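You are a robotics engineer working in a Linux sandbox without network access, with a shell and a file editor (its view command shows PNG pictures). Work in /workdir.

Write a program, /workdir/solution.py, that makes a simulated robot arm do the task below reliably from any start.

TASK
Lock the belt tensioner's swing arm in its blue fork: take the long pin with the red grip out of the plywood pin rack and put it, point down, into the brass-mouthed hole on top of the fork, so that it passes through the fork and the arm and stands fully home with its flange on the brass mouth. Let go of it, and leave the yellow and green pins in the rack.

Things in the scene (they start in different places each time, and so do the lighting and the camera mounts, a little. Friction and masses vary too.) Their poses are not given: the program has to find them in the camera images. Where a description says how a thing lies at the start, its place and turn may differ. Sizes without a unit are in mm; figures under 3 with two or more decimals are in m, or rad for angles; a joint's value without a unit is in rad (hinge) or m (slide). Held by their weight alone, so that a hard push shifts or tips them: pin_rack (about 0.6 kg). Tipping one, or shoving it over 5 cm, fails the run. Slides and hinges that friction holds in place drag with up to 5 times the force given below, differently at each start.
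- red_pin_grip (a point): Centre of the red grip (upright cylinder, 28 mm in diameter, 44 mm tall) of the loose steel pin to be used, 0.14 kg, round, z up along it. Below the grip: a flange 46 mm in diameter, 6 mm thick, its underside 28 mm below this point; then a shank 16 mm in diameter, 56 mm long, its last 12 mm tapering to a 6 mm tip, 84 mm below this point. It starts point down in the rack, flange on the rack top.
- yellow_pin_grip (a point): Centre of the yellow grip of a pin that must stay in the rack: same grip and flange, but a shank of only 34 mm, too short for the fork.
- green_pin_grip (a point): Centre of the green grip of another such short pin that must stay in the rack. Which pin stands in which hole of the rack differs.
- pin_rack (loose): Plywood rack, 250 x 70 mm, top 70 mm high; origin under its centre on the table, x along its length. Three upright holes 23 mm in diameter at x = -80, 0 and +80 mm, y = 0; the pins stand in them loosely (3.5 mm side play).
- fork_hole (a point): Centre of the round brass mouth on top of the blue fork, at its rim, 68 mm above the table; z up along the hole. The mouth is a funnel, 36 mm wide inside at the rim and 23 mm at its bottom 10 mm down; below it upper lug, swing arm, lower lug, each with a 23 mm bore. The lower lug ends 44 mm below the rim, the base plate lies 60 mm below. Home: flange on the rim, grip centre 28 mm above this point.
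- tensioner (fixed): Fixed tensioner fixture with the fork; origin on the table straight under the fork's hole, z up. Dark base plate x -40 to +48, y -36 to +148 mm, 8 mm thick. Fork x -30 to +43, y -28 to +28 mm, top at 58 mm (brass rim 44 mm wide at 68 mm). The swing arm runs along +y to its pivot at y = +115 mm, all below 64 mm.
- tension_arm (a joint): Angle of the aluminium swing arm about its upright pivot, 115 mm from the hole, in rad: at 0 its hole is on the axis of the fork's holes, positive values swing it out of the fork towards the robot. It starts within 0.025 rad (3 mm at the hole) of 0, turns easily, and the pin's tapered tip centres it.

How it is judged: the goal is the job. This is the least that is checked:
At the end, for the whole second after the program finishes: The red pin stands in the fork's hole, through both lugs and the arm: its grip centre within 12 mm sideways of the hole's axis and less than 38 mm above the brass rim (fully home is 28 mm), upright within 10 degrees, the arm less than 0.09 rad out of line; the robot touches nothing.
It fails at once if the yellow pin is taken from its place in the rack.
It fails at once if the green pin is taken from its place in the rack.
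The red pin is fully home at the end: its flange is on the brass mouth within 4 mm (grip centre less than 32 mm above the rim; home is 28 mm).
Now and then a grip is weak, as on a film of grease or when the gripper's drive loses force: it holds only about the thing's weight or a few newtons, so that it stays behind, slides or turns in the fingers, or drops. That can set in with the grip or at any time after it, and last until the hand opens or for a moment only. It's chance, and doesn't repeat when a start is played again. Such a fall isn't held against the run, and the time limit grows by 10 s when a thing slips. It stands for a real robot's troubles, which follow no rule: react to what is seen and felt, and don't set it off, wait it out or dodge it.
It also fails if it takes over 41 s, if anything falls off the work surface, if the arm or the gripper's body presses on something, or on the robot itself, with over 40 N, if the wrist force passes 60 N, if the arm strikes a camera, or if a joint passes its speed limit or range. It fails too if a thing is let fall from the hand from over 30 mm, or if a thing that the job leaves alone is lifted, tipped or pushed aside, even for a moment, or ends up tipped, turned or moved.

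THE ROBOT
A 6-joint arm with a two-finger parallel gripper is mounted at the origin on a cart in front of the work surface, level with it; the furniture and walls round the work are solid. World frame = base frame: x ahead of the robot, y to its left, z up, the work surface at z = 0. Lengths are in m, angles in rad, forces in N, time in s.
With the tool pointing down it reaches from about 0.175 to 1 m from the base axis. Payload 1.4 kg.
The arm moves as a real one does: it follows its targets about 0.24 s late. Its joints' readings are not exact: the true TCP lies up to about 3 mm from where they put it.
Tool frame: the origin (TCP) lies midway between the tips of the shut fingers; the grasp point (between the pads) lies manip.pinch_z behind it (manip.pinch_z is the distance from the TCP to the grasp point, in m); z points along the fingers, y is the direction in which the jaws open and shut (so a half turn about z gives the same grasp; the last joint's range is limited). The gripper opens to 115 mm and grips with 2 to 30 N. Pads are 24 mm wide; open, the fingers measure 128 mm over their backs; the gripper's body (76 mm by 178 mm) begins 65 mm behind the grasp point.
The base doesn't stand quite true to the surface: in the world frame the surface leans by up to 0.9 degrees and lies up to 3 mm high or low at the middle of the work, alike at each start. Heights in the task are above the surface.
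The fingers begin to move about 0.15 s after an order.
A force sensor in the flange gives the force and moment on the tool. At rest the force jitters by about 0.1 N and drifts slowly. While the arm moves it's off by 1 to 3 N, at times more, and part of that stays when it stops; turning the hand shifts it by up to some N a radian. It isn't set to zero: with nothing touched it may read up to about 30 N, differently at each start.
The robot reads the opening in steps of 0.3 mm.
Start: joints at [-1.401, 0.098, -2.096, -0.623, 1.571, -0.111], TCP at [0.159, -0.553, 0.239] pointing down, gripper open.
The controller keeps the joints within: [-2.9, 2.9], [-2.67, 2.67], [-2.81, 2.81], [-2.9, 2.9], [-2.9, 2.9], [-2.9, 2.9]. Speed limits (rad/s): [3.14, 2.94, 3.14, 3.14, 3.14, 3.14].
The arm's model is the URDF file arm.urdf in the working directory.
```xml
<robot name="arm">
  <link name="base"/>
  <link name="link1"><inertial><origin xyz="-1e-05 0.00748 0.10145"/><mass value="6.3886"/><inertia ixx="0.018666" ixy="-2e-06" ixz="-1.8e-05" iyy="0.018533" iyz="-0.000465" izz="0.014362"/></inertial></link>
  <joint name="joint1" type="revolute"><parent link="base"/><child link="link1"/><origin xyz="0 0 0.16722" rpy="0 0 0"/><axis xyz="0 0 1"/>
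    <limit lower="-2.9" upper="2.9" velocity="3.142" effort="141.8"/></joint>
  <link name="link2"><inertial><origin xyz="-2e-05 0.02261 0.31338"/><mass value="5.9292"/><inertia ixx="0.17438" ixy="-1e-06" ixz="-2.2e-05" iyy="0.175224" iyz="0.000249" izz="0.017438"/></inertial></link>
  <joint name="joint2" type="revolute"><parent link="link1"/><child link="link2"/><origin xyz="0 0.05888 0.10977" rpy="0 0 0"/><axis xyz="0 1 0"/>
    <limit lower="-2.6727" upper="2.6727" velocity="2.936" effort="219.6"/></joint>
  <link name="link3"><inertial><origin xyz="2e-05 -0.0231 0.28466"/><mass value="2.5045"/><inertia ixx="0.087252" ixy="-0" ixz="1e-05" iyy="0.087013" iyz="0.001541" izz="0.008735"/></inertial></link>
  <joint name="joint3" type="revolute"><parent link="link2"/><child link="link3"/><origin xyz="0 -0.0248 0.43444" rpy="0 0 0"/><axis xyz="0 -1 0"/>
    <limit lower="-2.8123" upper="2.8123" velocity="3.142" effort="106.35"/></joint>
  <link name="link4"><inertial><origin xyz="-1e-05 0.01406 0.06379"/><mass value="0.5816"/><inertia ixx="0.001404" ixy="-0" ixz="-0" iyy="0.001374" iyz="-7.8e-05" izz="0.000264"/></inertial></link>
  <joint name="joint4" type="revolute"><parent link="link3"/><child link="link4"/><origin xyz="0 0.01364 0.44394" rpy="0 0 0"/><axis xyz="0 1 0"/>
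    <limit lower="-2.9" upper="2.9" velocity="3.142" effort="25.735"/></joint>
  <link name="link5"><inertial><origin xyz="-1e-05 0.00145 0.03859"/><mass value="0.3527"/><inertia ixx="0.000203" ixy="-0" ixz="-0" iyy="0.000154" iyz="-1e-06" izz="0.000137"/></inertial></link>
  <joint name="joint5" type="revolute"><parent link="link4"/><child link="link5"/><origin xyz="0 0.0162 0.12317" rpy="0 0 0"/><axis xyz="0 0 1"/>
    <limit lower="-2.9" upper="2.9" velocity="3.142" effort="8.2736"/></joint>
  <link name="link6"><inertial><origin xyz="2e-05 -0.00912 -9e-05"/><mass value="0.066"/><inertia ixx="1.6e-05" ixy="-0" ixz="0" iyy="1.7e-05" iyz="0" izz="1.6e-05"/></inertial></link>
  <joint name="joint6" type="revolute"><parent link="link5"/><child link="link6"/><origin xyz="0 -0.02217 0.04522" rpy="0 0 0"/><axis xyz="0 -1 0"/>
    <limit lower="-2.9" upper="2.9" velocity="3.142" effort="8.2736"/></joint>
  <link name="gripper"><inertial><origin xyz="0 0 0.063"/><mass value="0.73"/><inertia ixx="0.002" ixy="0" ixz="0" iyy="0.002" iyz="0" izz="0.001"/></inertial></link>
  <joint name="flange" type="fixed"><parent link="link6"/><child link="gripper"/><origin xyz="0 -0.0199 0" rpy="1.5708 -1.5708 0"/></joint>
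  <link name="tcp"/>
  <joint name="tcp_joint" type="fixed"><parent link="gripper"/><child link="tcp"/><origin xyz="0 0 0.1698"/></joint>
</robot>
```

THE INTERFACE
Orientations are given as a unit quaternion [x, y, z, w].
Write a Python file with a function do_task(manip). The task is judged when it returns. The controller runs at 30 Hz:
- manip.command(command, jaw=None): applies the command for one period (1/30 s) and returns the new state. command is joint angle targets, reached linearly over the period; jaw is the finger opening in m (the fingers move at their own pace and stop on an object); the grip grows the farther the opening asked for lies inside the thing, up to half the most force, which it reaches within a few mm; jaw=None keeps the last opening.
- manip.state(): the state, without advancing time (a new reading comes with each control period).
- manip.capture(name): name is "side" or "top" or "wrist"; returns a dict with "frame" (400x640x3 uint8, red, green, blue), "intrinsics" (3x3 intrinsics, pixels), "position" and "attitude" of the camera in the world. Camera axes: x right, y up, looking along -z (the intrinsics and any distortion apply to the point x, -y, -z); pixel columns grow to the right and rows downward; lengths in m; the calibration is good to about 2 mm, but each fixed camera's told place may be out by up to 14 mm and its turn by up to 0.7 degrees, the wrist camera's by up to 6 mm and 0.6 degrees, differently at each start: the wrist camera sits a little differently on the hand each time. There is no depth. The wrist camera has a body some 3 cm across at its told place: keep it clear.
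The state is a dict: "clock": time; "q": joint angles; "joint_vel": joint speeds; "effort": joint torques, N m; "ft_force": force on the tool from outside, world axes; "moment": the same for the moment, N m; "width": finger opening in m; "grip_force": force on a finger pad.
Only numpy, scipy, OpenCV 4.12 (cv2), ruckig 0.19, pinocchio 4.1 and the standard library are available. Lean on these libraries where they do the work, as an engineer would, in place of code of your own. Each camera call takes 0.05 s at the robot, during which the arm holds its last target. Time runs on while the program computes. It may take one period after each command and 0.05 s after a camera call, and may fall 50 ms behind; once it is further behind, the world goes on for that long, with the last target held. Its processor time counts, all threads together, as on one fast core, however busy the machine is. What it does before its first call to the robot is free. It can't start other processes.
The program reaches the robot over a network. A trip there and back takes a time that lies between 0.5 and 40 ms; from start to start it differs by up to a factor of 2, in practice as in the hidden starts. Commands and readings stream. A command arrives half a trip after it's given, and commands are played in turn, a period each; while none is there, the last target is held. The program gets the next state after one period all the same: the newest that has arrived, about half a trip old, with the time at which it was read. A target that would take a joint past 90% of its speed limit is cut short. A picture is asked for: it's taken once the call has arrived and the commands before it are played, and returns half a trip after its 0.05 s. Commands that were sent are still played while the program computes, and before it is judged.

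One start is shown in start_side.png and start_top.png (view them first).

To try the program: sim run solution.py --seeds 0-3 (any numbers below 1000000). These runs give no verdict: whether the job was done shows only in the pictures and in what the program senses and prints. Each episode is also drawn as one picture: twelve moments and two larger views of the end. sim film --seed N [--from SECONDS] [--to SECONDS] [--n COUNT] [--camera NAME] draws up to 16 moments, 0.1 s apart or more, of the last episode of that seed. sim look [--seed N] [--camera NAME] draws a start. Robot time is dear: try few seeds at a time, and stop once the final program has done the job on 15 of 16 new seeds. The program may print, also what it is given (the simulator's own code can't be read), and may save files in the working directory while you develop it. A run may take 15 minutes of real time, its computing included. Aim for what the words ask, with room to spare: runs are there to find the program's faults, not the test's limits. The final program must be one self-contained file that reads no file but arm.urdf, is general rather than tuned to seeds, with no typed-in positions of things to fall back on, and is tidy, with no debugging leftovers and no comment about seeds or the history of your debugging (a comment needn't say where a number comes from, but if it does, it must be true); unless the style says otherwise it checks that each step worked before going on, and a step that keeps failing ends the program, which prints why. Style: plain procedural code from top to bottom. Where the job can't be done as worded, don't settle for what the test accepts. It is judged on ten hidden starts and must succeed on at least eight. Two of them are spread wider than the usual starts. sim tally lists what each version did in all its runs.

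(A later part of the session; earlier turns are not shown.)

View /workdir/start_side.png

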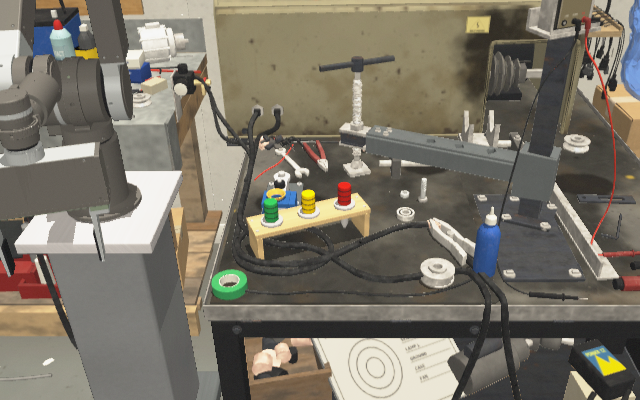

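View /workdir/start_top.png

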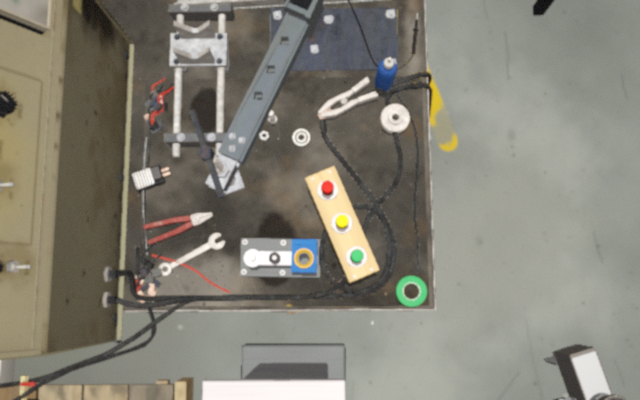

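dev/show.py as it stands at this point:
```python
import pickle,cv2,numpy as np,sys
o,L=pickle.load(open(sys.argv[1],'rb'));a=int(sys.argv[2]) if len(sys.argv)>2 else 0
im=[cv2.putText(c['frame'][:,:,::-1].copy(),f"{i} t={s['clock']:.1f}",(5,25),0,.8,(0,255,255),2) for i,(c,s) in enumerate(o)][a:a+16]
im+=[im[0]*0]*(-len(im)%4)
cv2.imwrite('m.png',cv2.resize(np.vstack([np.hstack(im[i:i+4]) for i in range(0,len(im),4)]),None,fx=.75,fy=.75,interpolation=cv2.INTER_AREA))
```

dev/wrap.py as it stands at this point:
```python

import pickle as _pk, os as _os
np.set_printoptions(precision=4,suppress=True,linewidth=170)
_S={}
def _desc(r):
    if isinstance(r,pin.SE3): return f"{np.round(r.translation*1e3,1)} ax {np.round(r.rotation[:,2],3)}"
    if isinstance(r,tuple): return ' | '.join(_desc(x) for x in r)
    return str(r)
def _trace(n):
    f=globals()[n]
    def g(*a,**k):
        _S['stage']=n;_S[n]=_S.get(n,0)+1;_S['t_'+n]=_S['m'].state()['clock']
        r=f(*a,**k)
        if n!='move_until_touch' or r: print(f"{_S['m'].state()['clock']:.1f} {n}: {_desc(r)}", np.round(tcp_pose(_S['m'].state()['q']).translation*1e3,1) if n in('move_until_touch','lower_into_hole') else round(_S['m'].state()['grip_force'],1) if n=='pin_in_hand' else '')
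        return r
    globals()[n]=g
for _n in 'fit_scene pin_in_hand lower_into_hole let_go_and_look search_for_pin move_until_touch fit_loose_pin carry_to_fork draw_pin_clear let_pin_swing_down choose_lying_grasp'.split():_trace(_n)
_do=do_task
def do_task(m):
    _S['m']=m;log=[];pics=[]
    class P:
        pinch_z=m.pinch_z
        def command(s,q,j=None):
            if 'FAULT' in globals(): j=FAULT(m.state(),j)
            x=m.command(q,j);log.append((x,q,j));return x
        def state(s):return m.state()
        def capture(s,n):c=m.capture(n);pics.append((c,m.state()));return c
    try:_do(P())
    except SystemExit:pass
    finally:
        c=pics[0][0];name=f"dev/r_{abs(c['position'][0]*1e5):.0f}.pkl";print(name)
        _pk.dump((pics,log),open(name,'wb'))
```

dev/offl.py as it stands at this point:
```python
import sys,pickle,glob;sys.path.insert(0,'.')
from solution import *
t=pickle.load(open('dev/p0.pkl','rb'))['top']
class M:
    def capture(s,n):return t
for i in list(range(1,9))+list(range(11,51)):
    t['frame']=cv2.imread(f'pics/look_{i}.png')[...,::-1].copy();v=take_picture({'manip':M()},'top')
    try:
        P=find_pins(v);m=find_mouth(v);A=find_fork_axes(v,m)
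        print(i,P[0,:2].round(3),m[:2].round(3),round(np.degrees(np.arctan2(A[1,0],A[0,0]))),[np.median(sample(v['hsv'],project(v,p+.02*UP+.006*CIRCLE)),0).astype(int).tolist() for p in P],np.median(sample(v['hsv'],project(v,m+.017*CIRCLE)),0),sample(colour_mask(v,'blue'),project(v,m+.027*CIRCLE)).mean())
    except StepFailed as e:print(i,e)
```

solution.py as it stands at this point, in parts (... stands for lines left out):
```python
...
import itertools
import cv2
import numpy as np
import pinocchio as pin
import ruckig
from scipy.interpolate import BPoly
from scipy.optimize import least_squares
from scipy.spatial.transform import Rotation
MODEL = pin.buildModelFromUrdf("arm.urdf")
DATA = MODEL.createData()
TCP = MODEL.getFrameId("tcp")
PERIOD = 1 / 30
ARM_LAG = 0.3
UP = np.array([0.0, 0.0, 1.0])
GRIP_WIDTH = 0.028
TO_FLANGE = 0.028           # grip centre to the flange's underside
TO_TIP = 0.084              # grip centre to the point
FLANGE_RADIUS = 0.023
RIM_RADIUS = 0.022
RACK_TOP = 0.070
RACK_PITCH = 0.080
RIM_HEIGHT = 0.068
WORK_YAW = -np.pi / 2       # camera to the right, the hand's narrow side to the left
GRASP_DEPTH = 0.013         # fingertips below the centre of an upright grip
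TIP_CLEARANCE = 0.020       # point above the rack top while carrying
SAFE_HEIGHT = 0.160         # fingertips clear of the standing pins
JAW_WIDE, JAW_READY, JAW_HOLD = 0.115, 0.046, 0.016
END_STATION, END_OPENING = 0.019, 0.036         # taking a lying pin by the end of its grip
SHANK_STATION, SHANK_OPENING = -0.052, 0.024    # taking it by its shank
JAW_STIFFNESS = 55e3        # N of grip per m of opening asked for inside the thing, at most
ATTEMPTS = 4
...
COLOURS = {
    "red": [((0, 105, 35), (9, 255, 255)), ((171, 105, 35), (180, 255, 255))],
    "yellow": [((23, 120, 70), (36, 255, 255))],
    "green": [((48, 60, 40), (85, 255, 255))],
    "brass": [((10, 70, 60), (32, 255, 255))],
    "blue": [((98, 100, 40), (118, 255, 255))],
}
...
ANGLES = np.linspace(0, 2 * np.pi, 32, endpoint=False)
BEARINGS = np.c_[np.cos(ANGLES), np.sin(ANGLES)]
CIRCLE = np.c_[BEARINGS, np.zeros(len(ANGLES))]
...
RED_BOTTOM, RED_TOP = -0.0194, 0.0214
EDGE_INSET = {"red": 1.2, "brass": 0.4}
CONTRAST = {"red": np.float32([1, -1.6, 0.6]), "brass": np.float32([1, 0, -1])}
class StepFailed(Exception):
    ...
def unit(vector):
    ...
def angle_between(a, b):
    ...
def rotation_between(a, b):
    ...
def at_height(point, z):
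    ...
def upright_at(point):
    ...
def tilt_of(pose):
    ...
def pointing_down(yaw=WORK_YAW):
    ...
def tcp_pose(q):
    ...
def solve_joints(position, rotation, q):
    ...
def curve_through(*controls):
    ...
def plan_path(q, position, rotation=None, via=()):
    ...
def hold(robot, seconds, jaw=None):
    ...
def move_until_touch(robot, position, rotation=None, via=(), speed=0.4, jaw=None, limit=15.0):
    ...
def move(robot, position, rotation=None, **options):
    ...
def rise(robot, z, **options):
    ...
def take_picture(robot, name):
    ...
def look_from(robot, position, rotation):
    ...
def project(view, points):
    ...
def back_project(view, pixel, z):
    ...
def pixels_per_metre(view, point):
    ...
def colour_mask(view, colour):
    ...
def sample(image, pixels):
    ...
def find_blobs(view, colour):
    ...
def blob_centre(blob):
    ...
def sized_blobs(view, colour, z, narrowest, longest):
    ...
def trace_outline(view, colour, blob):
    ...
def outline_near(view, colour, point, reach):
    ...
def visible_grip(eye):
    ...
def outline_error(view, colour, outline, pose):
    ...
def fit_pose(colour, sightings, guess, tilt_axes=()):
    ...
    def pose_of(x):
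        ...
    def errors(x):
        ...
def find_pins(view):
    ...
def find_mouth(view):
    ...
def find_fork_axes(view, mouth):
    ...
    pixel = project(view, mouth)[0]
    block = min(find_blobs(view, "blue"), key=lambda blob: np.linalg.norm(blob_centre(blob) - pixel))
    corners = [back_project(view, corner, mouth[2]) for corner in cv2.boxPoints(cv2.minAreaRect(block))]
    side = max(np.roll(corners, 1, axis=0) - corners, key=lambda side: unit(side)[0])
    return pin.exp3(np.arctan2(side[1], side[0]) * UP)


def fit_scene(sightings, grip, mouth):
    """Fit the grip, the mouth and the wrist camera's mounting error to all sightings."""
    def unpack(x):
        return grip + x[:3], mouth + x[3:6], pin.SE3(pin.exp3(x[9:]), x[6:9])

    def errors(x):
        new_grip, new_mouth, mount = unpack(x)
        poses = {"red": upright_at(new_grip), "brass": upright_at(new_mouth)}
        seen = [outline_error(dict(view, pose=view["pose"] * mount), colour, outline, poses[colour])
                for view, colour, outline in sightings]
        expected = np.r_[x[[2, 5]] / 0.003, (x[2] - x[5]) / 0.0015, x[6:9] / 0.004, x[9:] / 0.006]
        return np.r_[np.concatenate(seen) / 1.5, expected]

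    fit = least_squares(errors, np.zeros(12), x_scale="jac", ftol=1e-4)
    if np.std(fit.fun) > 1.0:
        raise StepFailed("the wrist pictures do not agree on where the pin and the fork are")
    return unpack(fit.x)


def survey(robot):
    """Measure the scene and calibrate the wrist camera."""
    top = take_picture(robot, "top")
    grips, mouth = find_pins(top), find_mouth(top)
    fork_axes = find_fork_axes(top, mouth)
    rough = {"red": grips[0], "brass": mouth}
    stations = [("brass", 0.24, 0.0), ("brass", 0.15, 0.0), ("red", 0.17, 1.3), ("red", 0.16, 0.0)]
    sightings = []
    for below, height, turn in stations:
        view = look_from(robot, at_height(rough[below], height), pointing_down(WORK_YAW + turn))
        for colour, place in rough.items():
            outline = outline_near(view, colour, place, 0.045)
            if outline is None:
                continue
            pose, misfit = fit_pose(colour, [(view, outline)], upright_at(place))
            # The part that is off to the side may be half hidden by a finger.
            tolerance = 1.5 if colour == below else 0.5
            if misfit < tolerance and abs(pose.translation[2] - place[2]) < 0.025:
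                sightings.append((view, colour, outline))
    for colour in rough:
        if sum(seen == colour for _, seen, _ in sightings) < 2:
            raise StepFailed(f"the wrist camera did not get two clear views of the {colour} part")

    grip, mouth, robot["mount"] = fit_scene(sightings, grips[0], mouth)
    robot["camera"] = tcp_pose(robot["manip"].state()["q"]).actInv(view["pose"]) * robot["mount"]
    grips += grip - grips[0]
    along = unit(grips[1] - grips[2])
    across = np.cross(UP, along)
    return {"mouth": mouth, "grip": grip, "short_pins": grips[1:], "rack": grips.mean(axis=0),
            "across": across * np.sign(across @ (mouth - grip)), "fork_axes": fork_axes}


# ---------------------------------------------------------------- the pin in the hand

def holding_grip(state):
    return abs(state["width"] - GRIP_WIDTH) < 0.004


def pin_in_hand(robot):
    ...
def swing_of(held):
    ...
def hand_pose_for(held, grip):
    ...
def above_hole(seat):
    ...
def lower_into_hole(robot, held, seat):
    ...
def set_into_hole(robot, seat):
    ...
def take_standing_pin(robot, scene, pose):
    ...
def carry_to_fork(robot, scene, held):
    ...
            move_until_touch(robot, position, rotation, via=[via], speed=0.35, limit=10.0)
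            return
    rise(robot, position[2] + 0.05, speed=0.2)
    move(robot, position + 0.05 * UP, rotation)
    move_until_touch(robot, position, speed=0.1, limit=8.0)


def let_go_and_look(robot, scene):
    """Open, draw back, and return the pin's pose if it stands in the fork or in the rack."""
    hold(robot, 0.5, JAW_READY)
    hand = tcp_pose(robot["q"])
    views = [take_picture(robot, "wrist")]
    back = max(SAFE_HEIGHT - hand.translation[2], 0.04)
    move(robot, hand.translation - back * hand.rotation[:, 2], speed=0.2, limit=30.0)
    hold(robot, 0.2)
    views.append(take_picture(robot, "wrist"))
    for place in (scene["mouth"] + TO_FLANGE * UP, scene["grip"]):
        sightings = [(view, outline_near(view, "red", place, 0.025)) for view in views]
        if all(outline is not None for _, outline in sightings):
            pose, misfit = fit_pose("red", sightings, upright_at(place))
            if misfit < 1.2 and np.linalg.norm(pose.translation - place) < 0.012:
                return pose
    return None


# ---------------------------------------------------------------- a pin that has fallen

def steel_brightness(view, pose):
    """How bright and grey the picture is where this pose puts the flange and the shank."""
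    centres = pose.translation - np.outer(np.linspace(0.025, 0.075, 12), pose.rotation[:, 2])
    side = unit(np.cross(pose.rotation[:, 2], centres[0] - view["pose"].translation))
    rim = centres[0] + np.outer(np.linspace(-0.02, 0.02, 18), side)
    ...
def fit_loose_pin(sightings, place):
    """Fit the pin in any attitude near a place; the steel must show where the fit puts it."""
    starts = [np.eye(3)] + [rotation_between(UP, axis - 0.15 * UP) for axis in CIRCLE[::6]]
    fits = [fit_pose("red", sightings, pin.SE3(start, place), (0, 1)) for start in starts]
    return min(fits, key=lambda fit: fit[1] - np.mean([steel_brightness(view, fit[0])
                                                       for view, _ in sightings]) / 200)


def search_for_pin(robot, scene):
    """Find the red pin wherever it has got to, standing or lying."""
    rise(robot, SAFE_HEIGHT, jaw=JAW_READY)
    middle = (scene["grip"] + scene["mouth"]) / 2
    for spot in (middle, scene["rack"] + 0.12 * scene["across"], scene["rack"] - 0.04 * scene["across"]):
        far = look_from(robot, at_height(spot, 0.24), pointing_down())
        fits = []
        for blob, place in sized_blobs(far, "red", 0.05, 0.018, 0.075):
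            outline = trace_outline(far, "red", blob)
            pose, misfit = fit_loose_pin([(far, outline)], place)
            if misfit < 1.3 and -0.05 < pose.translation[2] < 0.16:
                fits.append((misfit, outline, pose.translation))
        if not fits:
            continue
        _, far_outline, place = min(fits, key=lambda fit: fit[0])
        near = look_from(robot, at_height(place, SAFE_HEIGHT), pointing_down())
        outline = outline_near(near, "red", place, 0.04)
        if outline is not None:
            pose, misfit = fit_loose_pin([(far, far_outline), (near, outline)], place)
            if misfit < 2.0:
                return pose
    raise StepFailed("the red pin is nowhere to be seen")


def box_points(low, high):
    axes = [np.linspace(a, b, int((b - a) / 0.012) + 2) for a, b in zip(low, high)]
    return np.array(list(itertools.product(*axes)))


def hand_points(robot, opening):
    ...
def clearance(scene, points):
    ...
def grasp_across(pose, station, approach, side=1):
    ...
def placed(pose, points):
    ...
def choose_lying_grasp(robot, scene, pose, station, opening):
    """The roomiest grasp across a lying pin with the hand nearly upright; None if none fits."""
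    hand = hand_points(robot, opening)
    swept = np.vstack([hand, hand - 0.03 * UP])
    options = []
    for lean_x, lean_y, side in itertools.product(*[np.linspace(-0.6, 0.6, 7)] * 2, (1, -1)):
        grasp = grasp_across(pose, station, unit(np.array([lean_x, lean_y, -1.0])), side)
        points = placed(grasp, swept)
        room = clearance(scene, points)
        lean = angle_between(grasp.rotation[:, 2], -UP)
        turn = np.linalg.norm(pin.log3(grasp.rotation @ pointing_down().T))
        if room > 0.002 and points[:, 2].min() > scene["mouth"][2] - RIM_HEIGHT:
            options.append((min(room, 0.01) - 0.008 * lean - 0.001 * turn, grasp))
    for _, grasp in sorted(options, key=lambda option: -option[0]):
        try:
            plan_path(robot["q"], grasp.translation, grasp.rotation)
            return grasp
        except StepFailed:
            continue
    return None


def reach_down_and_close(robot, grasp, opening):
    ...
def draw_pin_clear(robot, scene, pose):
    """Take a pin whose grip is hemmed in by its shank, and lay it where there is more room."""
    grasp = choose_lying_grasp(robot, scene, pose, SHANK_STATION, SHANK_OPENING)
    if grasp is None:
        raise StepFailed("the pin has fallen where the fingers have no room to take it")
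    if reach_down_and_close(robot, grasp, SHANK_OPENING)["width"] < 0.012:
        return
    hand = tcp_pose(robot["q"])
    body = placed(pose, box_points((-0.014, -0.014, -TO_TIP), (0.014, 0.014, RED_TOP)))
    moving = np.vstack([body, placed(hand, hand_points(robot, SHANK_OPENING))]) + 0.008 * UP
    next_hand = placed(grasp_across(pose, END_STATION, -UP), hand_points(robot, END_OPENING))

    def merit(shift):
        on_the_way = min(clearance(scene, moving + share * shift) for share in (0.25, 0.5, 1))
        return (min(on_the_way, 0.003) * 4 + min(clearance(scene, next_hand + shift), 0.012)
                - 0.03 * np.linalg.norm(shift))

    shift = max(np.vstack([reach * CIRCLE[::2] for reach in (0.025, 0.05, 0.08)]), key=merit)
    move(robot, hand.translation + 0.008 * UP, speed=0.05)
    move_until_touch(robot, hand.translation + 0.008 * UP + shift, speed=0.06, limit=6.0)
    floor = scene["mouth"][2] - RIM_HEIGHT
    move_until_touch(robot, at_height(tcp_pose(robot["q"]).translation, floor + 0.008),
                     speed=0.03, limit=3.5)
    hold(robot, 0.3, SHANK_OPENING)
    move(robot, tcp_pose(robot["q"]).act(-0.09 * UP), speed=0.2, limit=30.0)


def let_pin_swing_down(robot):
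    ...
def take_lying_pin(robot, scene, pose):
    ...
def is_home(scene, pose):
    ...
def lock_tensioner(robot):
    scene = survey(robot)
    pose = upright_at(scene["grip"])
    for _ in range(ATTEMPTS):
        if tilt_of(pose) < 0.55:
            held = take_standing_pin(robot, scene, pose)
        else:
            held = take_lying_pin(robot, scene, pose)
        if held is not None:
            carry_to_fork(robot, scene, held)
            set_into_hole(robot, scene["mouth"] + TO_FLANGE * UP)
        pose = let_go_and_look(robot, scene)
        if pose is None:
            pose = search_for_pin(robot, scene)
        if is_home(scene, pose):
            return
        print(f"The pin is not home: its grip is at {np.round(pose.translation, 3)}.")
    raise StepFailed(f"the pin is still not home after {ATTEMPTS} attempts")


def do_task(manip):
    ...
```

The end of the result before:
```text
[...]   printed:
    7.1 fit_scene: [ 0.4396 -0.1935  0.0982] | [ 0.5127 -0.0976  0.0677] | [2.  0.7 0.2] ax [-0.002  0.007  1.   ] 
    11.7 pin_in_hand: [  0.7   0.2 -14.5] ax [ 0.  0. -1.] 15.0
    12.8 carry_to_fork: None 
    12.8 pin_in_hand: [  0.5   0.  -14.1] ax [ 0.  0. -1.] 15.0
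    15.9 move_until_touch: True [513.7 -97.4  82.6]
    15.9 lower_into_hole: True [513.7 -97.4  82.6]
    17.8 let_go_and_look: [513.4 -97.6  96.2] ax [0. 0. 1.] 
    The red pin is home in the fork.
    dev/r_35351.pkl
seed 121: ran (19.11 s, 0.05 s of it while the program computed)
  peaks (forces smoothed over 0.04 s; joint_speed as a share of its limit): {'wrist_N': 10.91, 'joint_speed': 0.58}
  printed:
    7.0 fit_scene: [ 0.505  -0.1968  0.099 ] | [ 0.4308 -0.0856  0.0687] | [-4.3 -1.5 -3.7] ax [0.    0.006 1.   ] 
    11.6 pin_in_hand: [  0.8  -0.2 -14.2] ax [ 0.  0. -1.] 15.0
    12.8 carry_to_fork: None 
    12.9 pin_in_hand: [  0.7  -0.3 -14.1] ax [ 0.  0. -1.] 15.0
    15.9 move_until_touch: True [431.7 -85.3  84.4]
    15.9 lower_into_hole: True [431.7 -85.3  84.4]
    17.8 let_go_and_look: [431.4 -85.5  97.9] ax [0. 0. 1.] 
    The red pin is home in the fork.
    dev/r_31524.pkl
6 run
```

```bash
cd /workdir; python - <<'E'
import pickle,numpy as np
from solution import *
np.set_printoptions(precision=1,suppress=True,linewidth=160)
o,L=pickle.load(open('dev/r_36007.pkl','rb'))
print(np.array([(x['clock'],tcp_pose(q).translation[2]*1e3,*tcp_pose(x['q']).translation*1e3,*x['ft_force'],x['width']*1e3,x['grip_force']) for x,q,j in L if 9<x['clock']<11.9])[::2])
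for f in '36007 36672 35225 33844 35351 31524'.split():
  o,L=pickle.load(open(f'dev/r_{f}.pkl','rb'));print(f,min(x['grip_force'] for x,q,j in L if 10.8<x['clock']<15.5))
E
python dev/show.py dev/r_36007.pkl 1
```

View /workdir/m.png

```text
[[   9.   113.9  500.6 -219.3  116.1    1.5    1.2   -4.    45.9    0. ]
 [   9.1  111.7  500.6 -219.3  115.9    1.7    1.6   -3.9   45.9    0. ]
 [   9.2  108.5  500.6 -219.3  115.5    1.7    1.5   -4.1   45.9    0. ]
 [   9.2  104.6  500.7 -219.4  114.6    1.6    1.4   -4.5   45.9    0. ]
 [   9.3  100.6  500.7 -219.4  112.9    1.6    1.3   -4.6   45.9    0. ]
 [   9.3   96.6  500.7 -219.4  110.3    2.1    1.4   -4.3   45.9    0. ]
 [   9.4   92.7  500.6 -219.3  106.9    2.2    1.3   -3.4   45.9    0. ]
 [   9.5   89.4  500.4 -219.2  103.     1.6    2.3   -4.1   45.9    0. ]
 [   9.6   87.1  500.3 -219.2   99.1    1.3    1.1   -3.9   45.9    0. ]
 [   9.6   85.8  500.2 -219.1   95.2    0.8    1.3   -4.7   45.9    0. ]
 [   9.7   85.4  500.1 -219.1   91.8    1.5    2.4   -4.2   45.9    0. ]
 [   9.8   85.4  500.  -219.    89.1    1.9    2.4   -4.2   45.9    0. ]
 [   9.8   85.4  500.  -219.    87.3    1.5    2.    -4.3   45.9    0. ]
 [   9.9   85.4  500.1 -219.1   86.4    1.6    2.2   -4.4   45.9    0. ]
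 [   9.9   85.4  500.3 -219.2   86.1    1.7    2.6   -3.6   45.9    0. ]
 [  10.    85.4  500.5 -219.3   86.1    1.4    2.4   -4.    45.9    0. ]
 [  10.1   85.4  500.6 -219.3   86.1    1.4    2.2   -3.9   45.9    0. ]
 [  10.2   85.4  500.6 -219.3   86.     1.6    2.5   -3.4   45.9    0. ]
 [  10.2   85.4  500.5 -219.3   85.9    1.4    2.1   -4.    44.8    0. ]
 [  10.3   85.4  500.5 -219.3   85.7    1.5    2.5   -3.6   37.3    0. ]
 [  10.3   85.4  500.4 -219.3   85.6    1.1    0.5   -4.4   27.6   10. ]
 [  10.4   85.4  500.5 -219.3   85.6    0.9    2.7   -2.7   27.6   15. ]
 [  10.5   85.4  500.5 -219.3   85.6    1.     2.6   -2.6   27.6   15. ]
 [  10.6   85.4  500.5 -219.3   85.6    0.8    2.8   -2.3   27.6   15. ]
 [  10.6   85.6  500.5 -219.3   85.6    1.5    2.4   -2.9   27.8   11.2]
 [  10.7   87.2  500.5 -219.3   85.5    1.6    2.2   -3.3   27.8   10.2]
 [  10.8   91.   500.5 -219.3   85.5    1.5    2.6   -3.1   27.8   10.2]
 [  10.8   97.4  500.4 -219.2   85.5    1.7    2.2   -3.6   27.8   10.2]
 [  10.9  105.9  499.7 -218.8   85.8    1.4    1.9   -5.2   27.8   10.2]
 [  10.9  115.1  499.1 -218.5   88.     2.2    2.1   -5.8   27.8   10.2]
 [  11.   124.5  498.6 -218.2   92.6    1.4    1.7   -6.8   27.6   15. ]
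 [  11.1  133.8  498.8 -218.3   99.7    2.3    2.    -5.6   27.6   15. ]
 [  11.2  143.   499.5 -218.7  108.7    1.6    1.9   -6.5   27.6   15. ]
 [  11.2  151.   500.1 -219.1  118.1    2.7    2.4   -6.3   27.6   15. ]
 [  11.3  156.8  500.4 -219.2  127.3    2.2    1.7   -5.7   27.6   15. ]
 [  11.3  160.2  500.5 -219.3  136.2    2.     1.9   -6.2   27.6   15. ]
 [  11.4  161.3  500.6 -219.3  144.5    1.5    0.2   -7.1   27.6   15. ]
 [  11.5  161.4  500.8 -219.5  151.5    1.2    1.3   -5.2   27.6   15. ]
 [  11.6  161.4  501.  -219.6  156.2    1.3    2.6   -6.    27.6   15. ]
 [  11.6  161.4  500.9 -219.5  158.7    1.     1.3   -5.6   27.6   15. ]
 [  11.7  161.4  500.5 -219.3  159.5    1.2    1.6   -6.2   27.6   15. ]
 [  11.8  161.4  500.2 -219.1  159.6    1.5    1.8   -5.6   27.6   15. ]]
36007 10.167400985956192
36672 14.995708018541336
35225 14.995557367801666
33844 14.99410405755043
35351 14.993771016597748
31524 14.99484658241272
```

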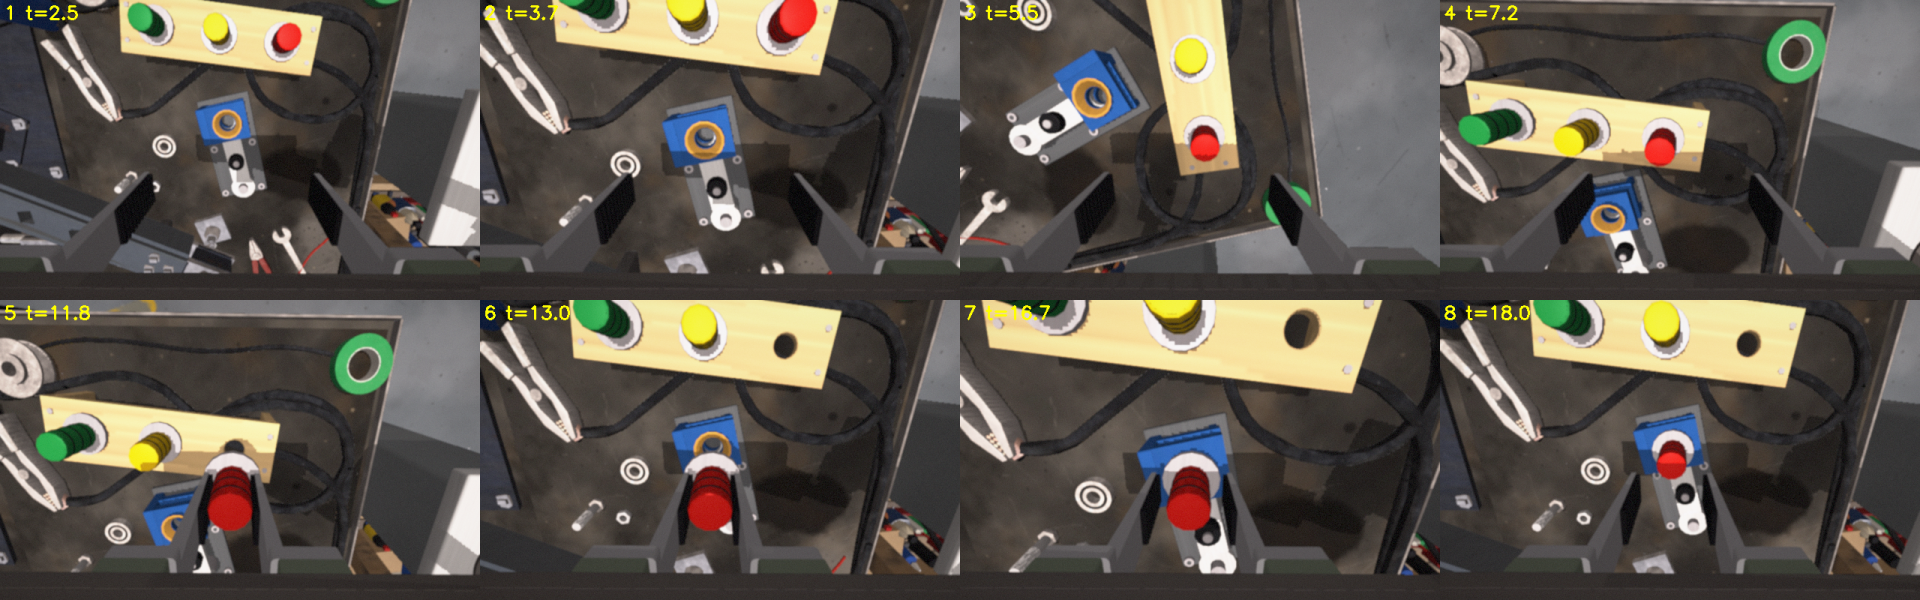

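```bash
cd /workdir; cat > dev/slide.py <<'E'
def FAULT(s,j):
    if 'let_go_and_look' not in _S and 'pin_in_hand' not in _S:
        if s['grip_force']>5 and 'g0' not in _S:_S['g0']=s['clock']
        t=s['clock']-_S.get('g0',1e9)
        if T0<t<T0+DT:return .0285
        if t>=T0+DT:return .016
    return j
E
r(){ (cat solution.py dev/wrap.py dev/$1.py; echo "$2") > probe.py; sim run probe.py --seeds $3 | grep -v -e drawn -e '^1 run' -e printed; }
r slide "T0=.7;DT=.075" 102; r slide "T0=.3;DT=1" 103;  r drop T0=.1 104; r drop T0=.4 105; r drop T0=.55 106; r drop T0=.3 107
```

```text
seed 102: ran (34.6 s, 0.05 s of it while the program computed)
  peaks (forces smoothed over 0.04 s; joint_speed as a share of its limit): {'wrist_N': 10.21, 'joint_speed': 0.58}
    6.9 fit_scene: [ 0.5594 -0.1531  0.0972] | [ 0.4189 -0.0789  0.0674] | [ 1.1 -2.3  1.9] ax [0.005 0.003 1.   ] 
    11.5 pin_in_hand: [0.5 0.  4.5] ax [ 0.  0. -1.] 15.0
    The grip is weak: setting the pin back to take it anew.
    11.6 pin_in_hand: [0.5 0.  4.5] ax [ 0.  0. -1.] 15.0
    14.3 move_until_touch: True [ 560.4 -153.   102.9]
    14.3 lower_into_hole: True [ 560.4 -153.   102.9]
    16.1 let_go_and_look: [ 560.3 -153.    97.3] ax [0. 0. 1.] 
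    The pin is not home: its grip is at [ 0.56  -0.153  0.097].
    20.7 pin_in_hand: None 0.0
    22.4 let_go_and_look: [ 561.4 -152.9   96.8] ax [0. 0. 1.] 
    The pin is not home: its grip is at [ 0.561 -0.153  0.097].
    27.1 pin_in_hand: [  0.4   0.  -13.9] ax [ 0.  0. -1.] 15.0
    28.3 carry_to_fork: None 
    28.4 pin_in_hand: [  0.3  -0.  -13.7] ax [ 0.  0. -1.] 15.0
    31.4 move_until_touch: True [419.9 -79.   82.7]
    31.4 lower_into_hole: True [419.9 -79.   82.7]
    33.3 let_go_and_look: [419.4 -78.9  96.1] ax [0. 0. 1.] 
    The red pin is home in the fork.
    dev/r_36706.pkl
seed 103: ran (26.02 s, 0.07 s of it while the program computed)
  peaks (forces smoothed over 0.04 s; joint_speed as a share of its limit): {'wrist_N': 9.08, 'joint_speed': 0.59}
    7.3 fit_scene: [ 0.4277 -0.2111  0.0985] | [ 0.5158 -0.0614  0.0677] | [-3.3  3.1  0.5] ax [ 0.001 -0.001  1.   ] 
    12.1 pin_in_hand: None 0.0
    13.8 let_go_and_look: [ 427.  -212.3  102.9] ax [0. 0. 1.] 
    The pin is not home: its grip is at [ 0.427 -0.212  0.103].
    18.4 pin_in_hand: [ -0.5  -0.  -11.1] ax [ 0.  0. -1.] 15.0
    19.8 carry_to_fork: None 
    19.9 pin_in_hand: [ -1.1  -0.1 -10.3] ax [ 0.  0. -1.] 15.0
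    22.8 move_until_touch: True [516.6 -62.7  87. ]
    22.8 lower_into_hole: True [516.6 -62.7  87. ]
    24.7 let_go_and_look: [516.4 -61.5  97. ] ax [0. 0. 1.] 
    The red pin is home in the fork.
    dev/r_34157.pkl
seed 104: ran (25.33 s, 0.06 s of it while the program computed)
  peaks (forces smoothed over 0.04 s; joint_speed as a share of its limit): {'wrist_N': 9.35, 'joint_speed': 0.58}
    6.9 fit_scene: [ 0.5238 -0.2047  0.0989] | [ 0.44   -0.1096  0.0687] | [ 1.6  4.  -1.9] ax [0.004 0.003 1.   ] 
    11.5 pin_in_hand: None 0.0
    13.2 let_go_and_look: [ 524.3 -205.4  101.2] ax [0. 0. 1.] 
    The pin is not home: its grip is at [ 0.524 -0.205  0.101].
    17.9 pin_in_hand: [ -0.8  -0.1 -11. ] ax [ 0.  0. -1.] 15.0
    19.0 carry_to_fork: None 
    19.1 pin_in_hand: [ -0.8  -0.1 -11.1] ax [ 0.  0. -1.] 15.0
    22.2 move_until_touch: True [ 441.  -110.8   86.7]
    22.2 lower_into_hole: True [ 441.  -110.8   86.7]
    24.0 let_go_and_look: [ 440.6 -109.6   97.4] ax [0. 0. 1.] 
    The red pin is home in the fork.
    dev/r_33083.pkl
seed 105: ran (20.68 s, 0.07 s of it while the program computed)
  peaks (forces smoothed over 0.04 s; joint_speed as a share of its limit): {'wrist_N': 2.84, 'joint_speed': 0.58}
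    7.0 fit_scene: [ 0.4569 -0.258   0.0986] | [ 0.4374 -0.1445  0.0684] | [-5.3  0.3 -1.8] ax [0.001 0.003 1.   ] 
    11.5 pin_in_hand: [  0.7   0.1 -14.8] ax [ 0.  0. -1.] 15.0
    12.6 carry_to_fork: None 
    12.7 pin_in_hand: None 0.0
    14.4 let_go_and_look: None 
    15.6 fit_loose_pin: [ 483.6 -195.1   -9.9] ax [ 0.795 -0.062  0.603] | 1.463710967169928 
    16.8 fit_loose_pin: [504.  149.1  67.2] ax [ 0.384 -0.742  0.55 ] | 1.2798504942305617 
    16.9 fit_loose_pin: [ 479.8 -203.3   44.3] ax [ 0.94   0.009 -0.342] | 1.0383001627743302 
    18.1 fit_loose_pin: [ 477.5 -202.5   28.4] ax [ 0.951  0.068 -0.302] | 2.3319648904211046 
    Stopped: the red pin is nowhere to be seen.
    dev/r_34834.pkl
seed 106: stopped at 41.00 s: out of time (41.0 s, 0.34 s of it while the program computed)
  peaks (forces smoothed over 0.04 s; joint_speed as a share of its limit): {'wrist_N': 4.7, 'joint_speed': 0.58}
    7.1 fit_scene: [ 0.527  -0.2589  0.1001] | [ 0.4941 -0.0772  0.0683] | [-1.7  0.7 -4.2] ax [-0.003  0.004  1.   ] 
    11.6 pin_in_hand: [ -0.1  -0.1 -12.1] ax [ 0.  0. -1.] 15.0
    12.9 carry_to_fork: None 
    13.0 pin_in_hand: None 0.0
    14.7 let_go_and_look: None 
    15.9 fit_loose_pin: [ 558.5 -198.8   20.2] ax [-0.412 -0.85   0.329] | 0.9811250459417583 
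    17.2 fit_loose_pin: [ 558.7 -197.2   23.7] ax [-0.351 -0.855 -0.381] | 1.5874446909487285 
    17.2 search_for_pin: [ 558.7 -197.2   23.7] ax [-0.351 -0.855 -0.381] 
    The pin is not home: its grip is at [ 0.559 -0.197  0.024].
    17.3 choose_lying_grasp: None 
    17.3 choose_lying_grasp: [ 576.9 -152.7   34.6] ax [ 0.  0. -1.] 
    25.6 move_until_touch: True [ 596.5 -106.6   29.7]
    27.1 draw_pin_clear: None 
    28.8 let_go_and_look: None 
    30.1 fit_loose_pin: [ 567.8 -161.6   30.6] ax [-0.444 -0.896  0.003] | 0.2062956122345347 
    31.2 fit_loose_pin: [ 568.8 -160.7   27. ] ax [-0.429 -0.903 -0.004] | 0.37833674709740495 
    31.2 search_for_pin: [ 568.8 -160.7   27. ] ax [-0.429 -0.903 -0.004] 
    The pin is not home: its grip is at [ 0.569 -0.161  0.027].
    31.3 choose_lying_grasp: [ 560.6 -179.6   18.1] ax [ 0.    -0.196 -0.981] 
    39.0 pin_in_hand: [-20.1   0.2  -6.4] ax [0.981 0.    0.195] 15.0
    39.4 pin_in_hand: [-20.1   0.1  -6.3] ax [0.982 0.    0.19 ] 13.9
    39.8 pin_in_hand: [-20.    0.2  -6.4] ax [0.982 0.    0.187] 10.7
    40.2 pin_in_hand: [-20.1   0.2  -6.2] ax [0.983 0.    0.182] 8.6
    40.6 pin_in_hand: [-19.9  -0.1   2.5] ax [ 0.984  0.    -0.176] 1.2
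    dev/r_32238.pkl
seed 107: stopped at 16.82 s: the arm or the gripper's body pressed on something with over 40 N (gripper body/arm wrist3 on clamp_fixture_c13) (16.82 s, 0.11 s of it while the program computed)
  peaks (forces smoothed over 0.04 s; joint_speed as a share of its limit): {'wrist_N': 48.49, 'joint_speed': 0.58}
    7.1 fit_scene: [ 0.5704 -0.2051  0.0983] | [ 0.4894 -0.0679  0.0676] | [-2.3  1.7  0.7] ax [-0.004  0.008  1.   ] 
    11.7 pin_in_hand: [  0.    0.2 -12.6] ax [ 0.  0. -1.] 15.0
    12.9 carry_to_fork: None 
    13.0 pin_in_hand: None 0.0
    14.7 let_go_and_look: None 
    15.9 fit_loose_pin: [544.4 112.6  82.6] ax [-0.835  0.446 -0.322] | 0.7831830107461006 
    15.9 fit_loose_pin: [685.9 -59.2  24.4] ax [-0.575  0.781 -0.243] | 1.1605115100599015 
    dev/r_33186.pkl
```

```bash
cd /workdir; python - <<'E'
import pickle,cv2,numpy as np
im=[]
for f,I in [('34834',[8,9,10,11]),('32238',[9,10,13,14]),('33186',[7,8,9,9])]:
    o,L=pickle.load(open(f'dev/r_{f}.pkl','rb'));im+=[o[i][0]['frame'][...,::-1] for i in I]
cv2.imwrite('m.png',cv2.resize(np.vstack([np.hstack(im[i:i+4]) for i in range(0,12,4)]),None,fx=.8,fy=.8,interpolation=cv2.INTER_AREA))
E
for f in 34834 32238 33186; do cp dev/r_$f.pkl dev/k_$f.pkl; done
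```

View /workdir/m.png

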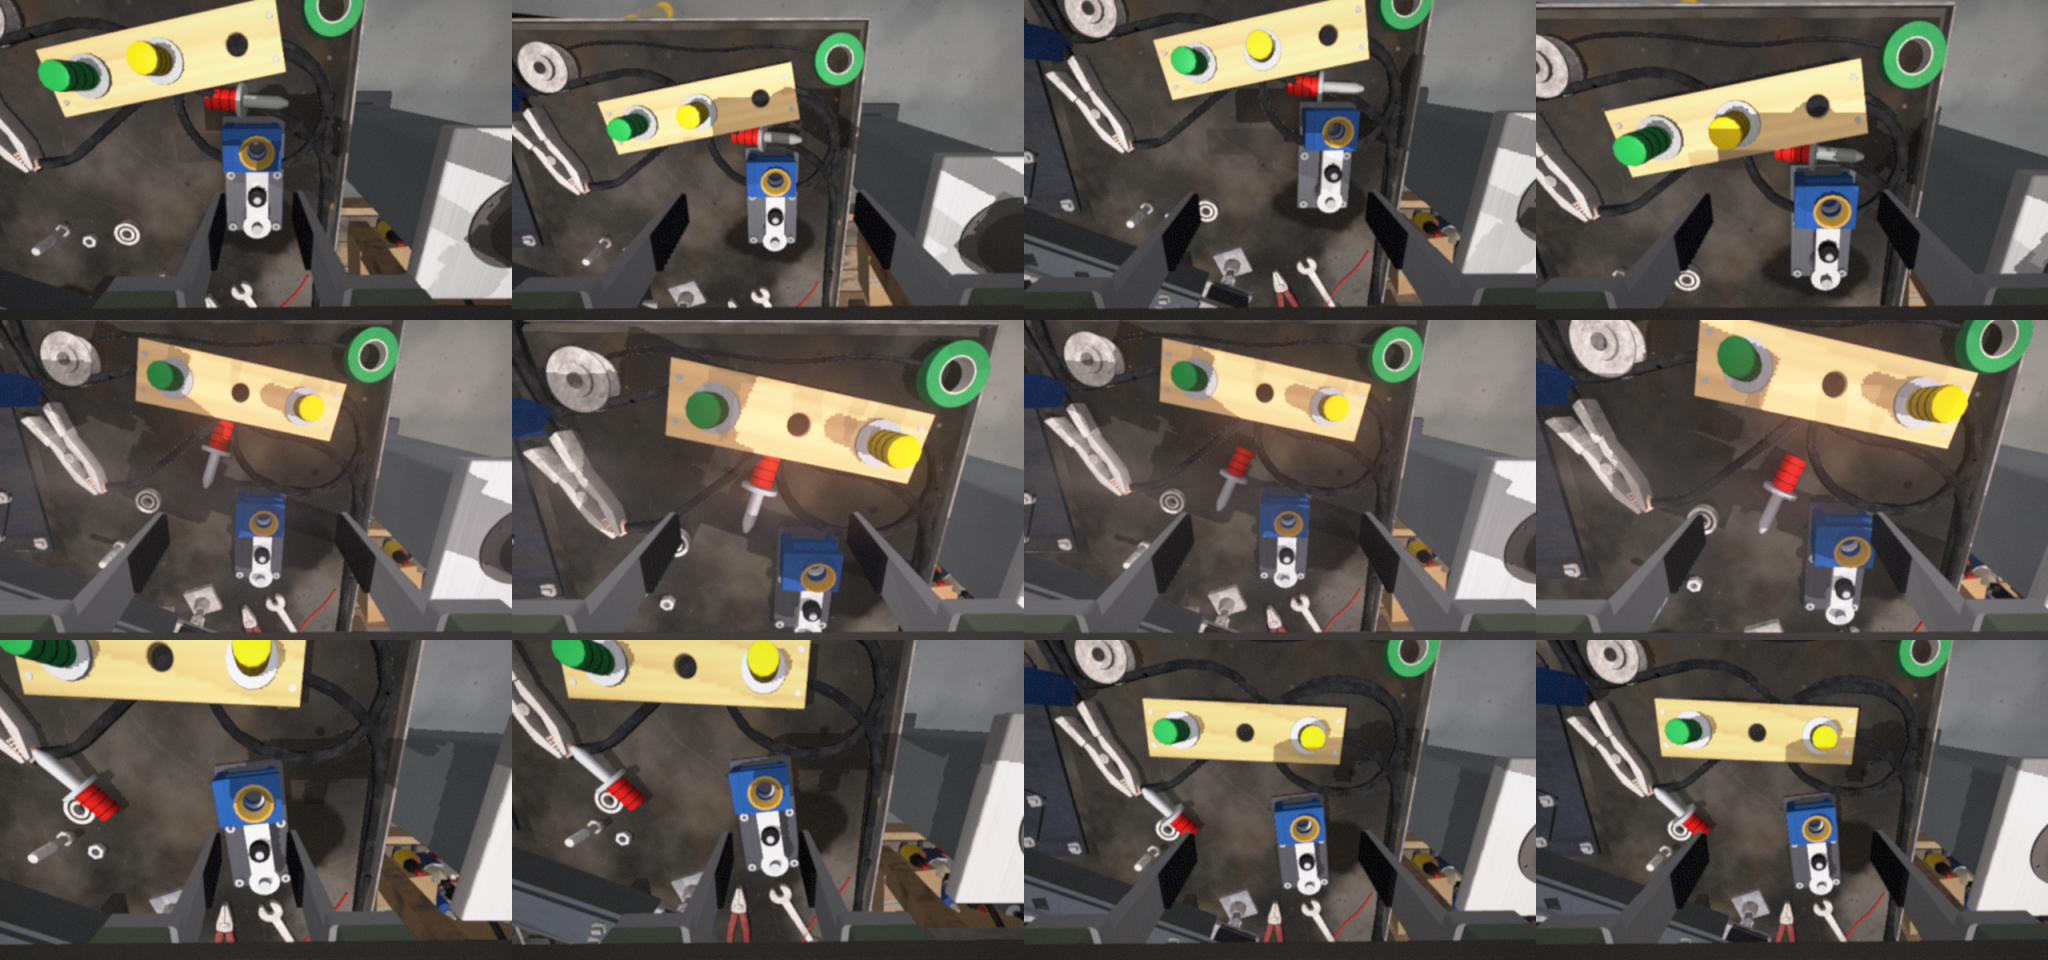

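```bash
cd /workdir; python - <<'E'
s=open('solution.py').read()
s=s.replace('''def fit_scene(''','''def find_red_clutter(view, grip):
    """Points on the table where something red, other than the pin, shows."""
    pixels = np.argwhere(colour_mask(view, "red"))[::3, ::-1]
    apart = np.linalg.norm(pixels - project(view, grip), axis=1) > 0.04 * pixels_per_metre(view, grip)
    return np.reshape([back_project(view, pixel, 0.01) for pixel in pixels[apart]], (-1, 3))


def fit_scene(''')
s=s.replace('''    fork_axes = find_fork_axes(top, mouth)
''','''    fork_axes, clutter = find_fork_axes(top, mouth), find_red_clutter(top, grips[0])
''')
a=s.index("    grips += grip - grips[0]");b=s.index("# ---------------------------------------------------------------- the pin in the hand")
s=s[:a]+'''    top_error = grips[0] - grip
    grips = grips - top_error
    across = np.cross(UP, unit(grips[1] - grips[2]))
    return {"mouth": mouth, "fork_axes": fork_axes, "table": mouth[2] - RIM_HEIGHT,
            "grip": grip, "short_pins": grips[1:], "rack": grips.mean(axis=0),
            "across": across * np.sign(across @ (mouth - grips.mean(axis=0))),
            "red_clutter": clutter - top_error}


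'''+s[b:]
s=s.replace('scene["mouth"][2] - RIM_HEIGHT','scene["table"]').replace('''    floor = scene["table"]
''','').replace("floor + 0.008",'scene["table"] + 0.008')
a=s.index("def let_go_and_look");b=s.index("# ---------------------------------------------------------------- a pin that has fallen")
s=s[:a]+'''def let_go(robot):
    """Open the fingers and draw back; returns a wrist picture from before and after."""
    hold(robot, 0.5, JAW_READY)
    hand = tcp_pose(robot["q"])
    before = take_picture(robot, "wrist")
    back = max(SAFE_HEIGHT - hand.translation[2], 0.04)
    move(robot, hand.translation - back * hand.rotation[:, 2], speed=0.2, limit=30.0)
    hold(robot, 0.2)
    return [before, take_picture(robot, "wrist")]


def find_standing_pin(scene, views):
    """The pin's pose if the views show it upright in the fork or in the rack, else None."""
    for place in (scene["mouth"] + TO_FLANGE * UP, scene["grip"]):
        sightings = [(view, outline_near(view, "red", place, 0.025)) for view in views]
        if all(outline is not None for _, outline in sightings):
            pose, misfit = fit_pose("red", sightings, upright_at(place))
            if misfit < 1.2 and np.linalg.norm(pose.translation - place) < 0.012:
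                return pose
    return None


'''+s[b:]
a=s.index("def search_for_pin");b=s.index("def box_points")
s=s[:a]+'''def spot_pin(scene, view):
    """The largest grip-sized red blob that was not there at the start, and its place; or None."""
    fresh = []
    for blob, place in sized_blobs(view, "red", 0.04, 0.014, 0.08):
        on_table = back_project(view, blob_centre(blob), 0.01)
        if np.all(np.linalg.norm(scene["red_clutter"] - on_table, axis=1) > 0.025):
            fresh.append((blob, place))
    return max(fresh, key=lambda found: cv2.contourArea(found[0]), default=None)


def search_for_pin(robot, scene, view):
    """Find the pin wherever it has got to, looking from new places until two views agree."""
    camera_offset = pointing_down() @ robot["camera"].translation
    along = np.cross(UP, scene["across"])
    wide_spots = [(scene["grip"] + scene["mouth"]) / 2, scene["rack"] + 0.1 * along,
                  scene["rack"] - 0.1 * along]
    side_steps = [0.04 * along, -0.06 * along, -0.07 * scene["across"]]
    sightings, fits, place = [], [], None
    while True:
        found = spot_pin(scene, view)
        if found is not None:
            sighting, place = (view, trace_outline(view, "red", found[0])), found[1]
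            fits += [fit_loose_pin([earlier, sighting], place) for earlier in sightings]
            sightings.append(sighting)
        pose, misfit = min(fits, key=lambda fit: fit[1], default=(None, np.inf))
        if misfit < (0.9 if side_steps else 2.0):
            return pose
        if place is not None and side_steps:
            station = at_height(place + side_steps.pop(0) - camera_offset, SAFE_HEIGHT)
        elif place is None and wide_spots:
            station = at_height(wide_spots.pop(0), 0.25)
        else:
            raise StepFailed("the wrist camera gets no clear view of the fallen pin")
        # Left of the fork stand tall things that have not been measured.
        station[1] = min(station[1], scene["mouth"][1] + 0.01)
        view = look_from(robot, station, pointing_down())


'''+s[b:]
s=s.replace('''        pose = let_go_and_look(robot, scene)
        if pose is None:
            pose = search_for_pin(robot, scene)
''','''        views = let_go(robot)
        pose = find_standing_pin(scene, views)
        if pose is None:
            pose = search_for_pin(robot, scene, views[-1])
''')
s=s.replace('''    hold(robot, 0.3, SHANK_OPENING)
    move(robot, tcp_pose(robot["q"]).act(-0.09 * UP), speed=0.2, limit=30.0)
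''','''    hold(robot, 0.25, SHANK_OPENING)
    move(robot, tcp_pose(robot["q"]).act(-0.07 * UP), speed=0.2, limit=30.0)
''')
open('solution.py','w').write(s)
for f in ['wrap','drop','slide']:
    w=open(f'dev/{f}.py').read().replace("let_go_and_look search","let_go find_standing_pin search").replace("let_go_and_look","let_go").replace("    if isinstance(r,tuple)","    if isinstance(r,list): return ''\n    if isinstance(r,tuple)");open(f'dev/{f}.py','w').write(w)
E
cat > dev/replay.py <<'E'
import sys,pickle,time;sys.path.insert(0,'.')
from solution import *
import solution as S
np.set_printoptions(precision=3,suppress=True,linewidth=160)
S.move=lambda *a,**k:None;S.hold=lambda *a,**k:None
def load(f):
  o,L=pickle.load(open(f,'rb'))
  class M:
    i=-1
    def capture(s,n):s.i+=1;return o[s.i][0]
    def state(s):return o[s.i][1]
  m=M();r=dict(manip=m,mount=pin.SE3.Identity(),q=o[4][1]['q']);sc=survey(r);return o,m,r,sc
if __name__=='__main__':
 for f,I in [('34834',[8,9,10,11]),('32238',[8,9,10,12,13,14]),('33186',[7,8,9])]:
  o,m,r,sc=load(f'dev/k_{f}.pkl');print(f,len(sc['red_clutter']));si=[]
  for i in I:
    m.i=i-1;v=take_picture(r,'wrist');x=spot_pin(sc,v)
    print(i,'blobs',len(sized_blobs(v,'red',.04,.014,.08)),None if x is None else x[1])
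    if x is None:continue
    s=(v,trace_outline(v,'red',x[0]))
    for j,e in si[-2:]:
      p,mf=fit_loose_pin([e,s],x[1]);g=choose_lying_grasp(r,sc,p,END_STATION,END_OPENING);h=choose_lying_grasp(r,sc,p,SHANK_STATION,SHANK_OPENING)
      print('   ',j,i,p.translation,p.rotation[:,2],round(mf,2),g is not None,h is not None)
    si.append((i,s))
 t=pickle.load(open('dev/p0.pkl','rb'))['top']
 class M:
    def capture(s,n):return t
 n=[]
 for i in range(11,51):
    t['frame']=cv2.imread(f'pics/look_{i}.png')[...,::-1].copy();v=take_picture({'manip':M()},'top');c=find_red_clutter(v,find_pins(v)[0])
    n.append((int((np.linalg.norm(c-[.51,.22,.01],axis=1)<.08).sum()),int(((c[:,1]<.03)&(c[:,0]>.33)&(c[:,0]<.8)).sum())))
 print(n)
E
python dev/replay.py
```

```text
34834 336
8 blobs 1 [ 0.482 -0.205  0.04 ]
9 blobs 1 [ 0.482 -0.207  0.04 ]
    8 9 [ 0.477 -0.204  0.031] [ 0.973  0.054 -0.224] 1.41 False False
10 blobs 2 [ 0.483 -0.203  0.04 ]
    8 10 [ 0.479 -0.203  0.02 ] [ 0.989  0.026 -0.144] 1.15 False True
    9 10 [ 0.479 -0.202  0.021] [ 0.984  0.06  -0.168] 1.49 False False
11 blobs 1 [ 0.482 -0.206  0.04 ]
    9 11 [ 0.478 -0.2    0.019] [ 0.969  0.091 -0.231] 2.35 False True
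    10 11 [ 0.478 -0.202  0.028] [ 0.951  0.068 -0.302] 2.33 False False
32238 328
8 blobs 2 [ 0.552 -0.2    0.04 ]
9 blobs 2 [ 0.554 -0.203  0.04 ]
    8 9 [ 0.558 -0.199  0.021] [-0.368 -0.916 -0.16 ] 1.19 False True
10 blobs 2 [ 0.557 -0.203  0.04 ]
    8 10 [ 0.558 -0.198  0.023] [-0.36  -0.91  -0.204] 1.65 False True
    9 10 [ 0.558 -0.197  0.021] [-0.356 -0.885 -0.3  ] 1.61 False True
12 blobs 1 [ 0.567 -0.162  0.04 ]
    9 12 [ 0.573 -0.163 -0.099] [-0.407 -0.88   0.246] 10.34 False False
    10 12 [ 0.565 -0.157 -0.091] [-0.419 -0.882  0.216] 8.05 False False
13 blobs 3 [ 0.565 -0.164  0.04 ]
    10 13 [ 0.567 -0.165 -0.038] [-0.415 -0.904  0.107] 10.96 False False
    12 13 [ 0.569 -0.159  0.024] [-0.436 -0.894  0.102] 0.67 True True
14 blobs 2 [ 0.568 -0.165  0.04 ]
    12 14 [ 0.569 -0.16   0.025] [-0.429 -0.903 -0.027] 0.73 True True
    13 14 [ 0.569 -0.161  0.027] [-0.429 -0.903 -0.004] 0.38 True True
33186 317
7 blobs 2 [ 0.672 -0.06   0.04 ]
8 blobs 2 [ 0.673 -0.059  0.04 ]
    7 8 [ 0.684 -0.056  0.023] [-0.702  0.71   0.058] 0.52 True True
9 blobs 2 [ 0.675 -0.059  0.04 ]
    7 9 [ 0.687 -0.055  0.019] [-0.603  0.785 -0.14 ] 1.16 True True
    8 9 [ 0.688 -0.055  0.018] [-0.594  0.788 -0.162] 1.12 True True
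[(117, 0), (129, 0), (156, 0), (123, 0), (174, 0), (172, 0), (115, 0), (151, 0), (179, 0), (146, 0), (150, 0), (182, 0), (166, 0), (126, 0), (172, 0), (70, 0), (109, 0), (160, 0), (132, 0), (134, 0), (116, 0), (86, 0), (116, 0), (181, 0), (166, 0), (172, 0), (152, 0), (137, 0), (110, 0), (144, 0), (136, 0), (208, 0), (165, 0), (130, 0), (165, 0), (211, 0), (164, 0), (185, 0), (69, 0), (94, 0)]
```

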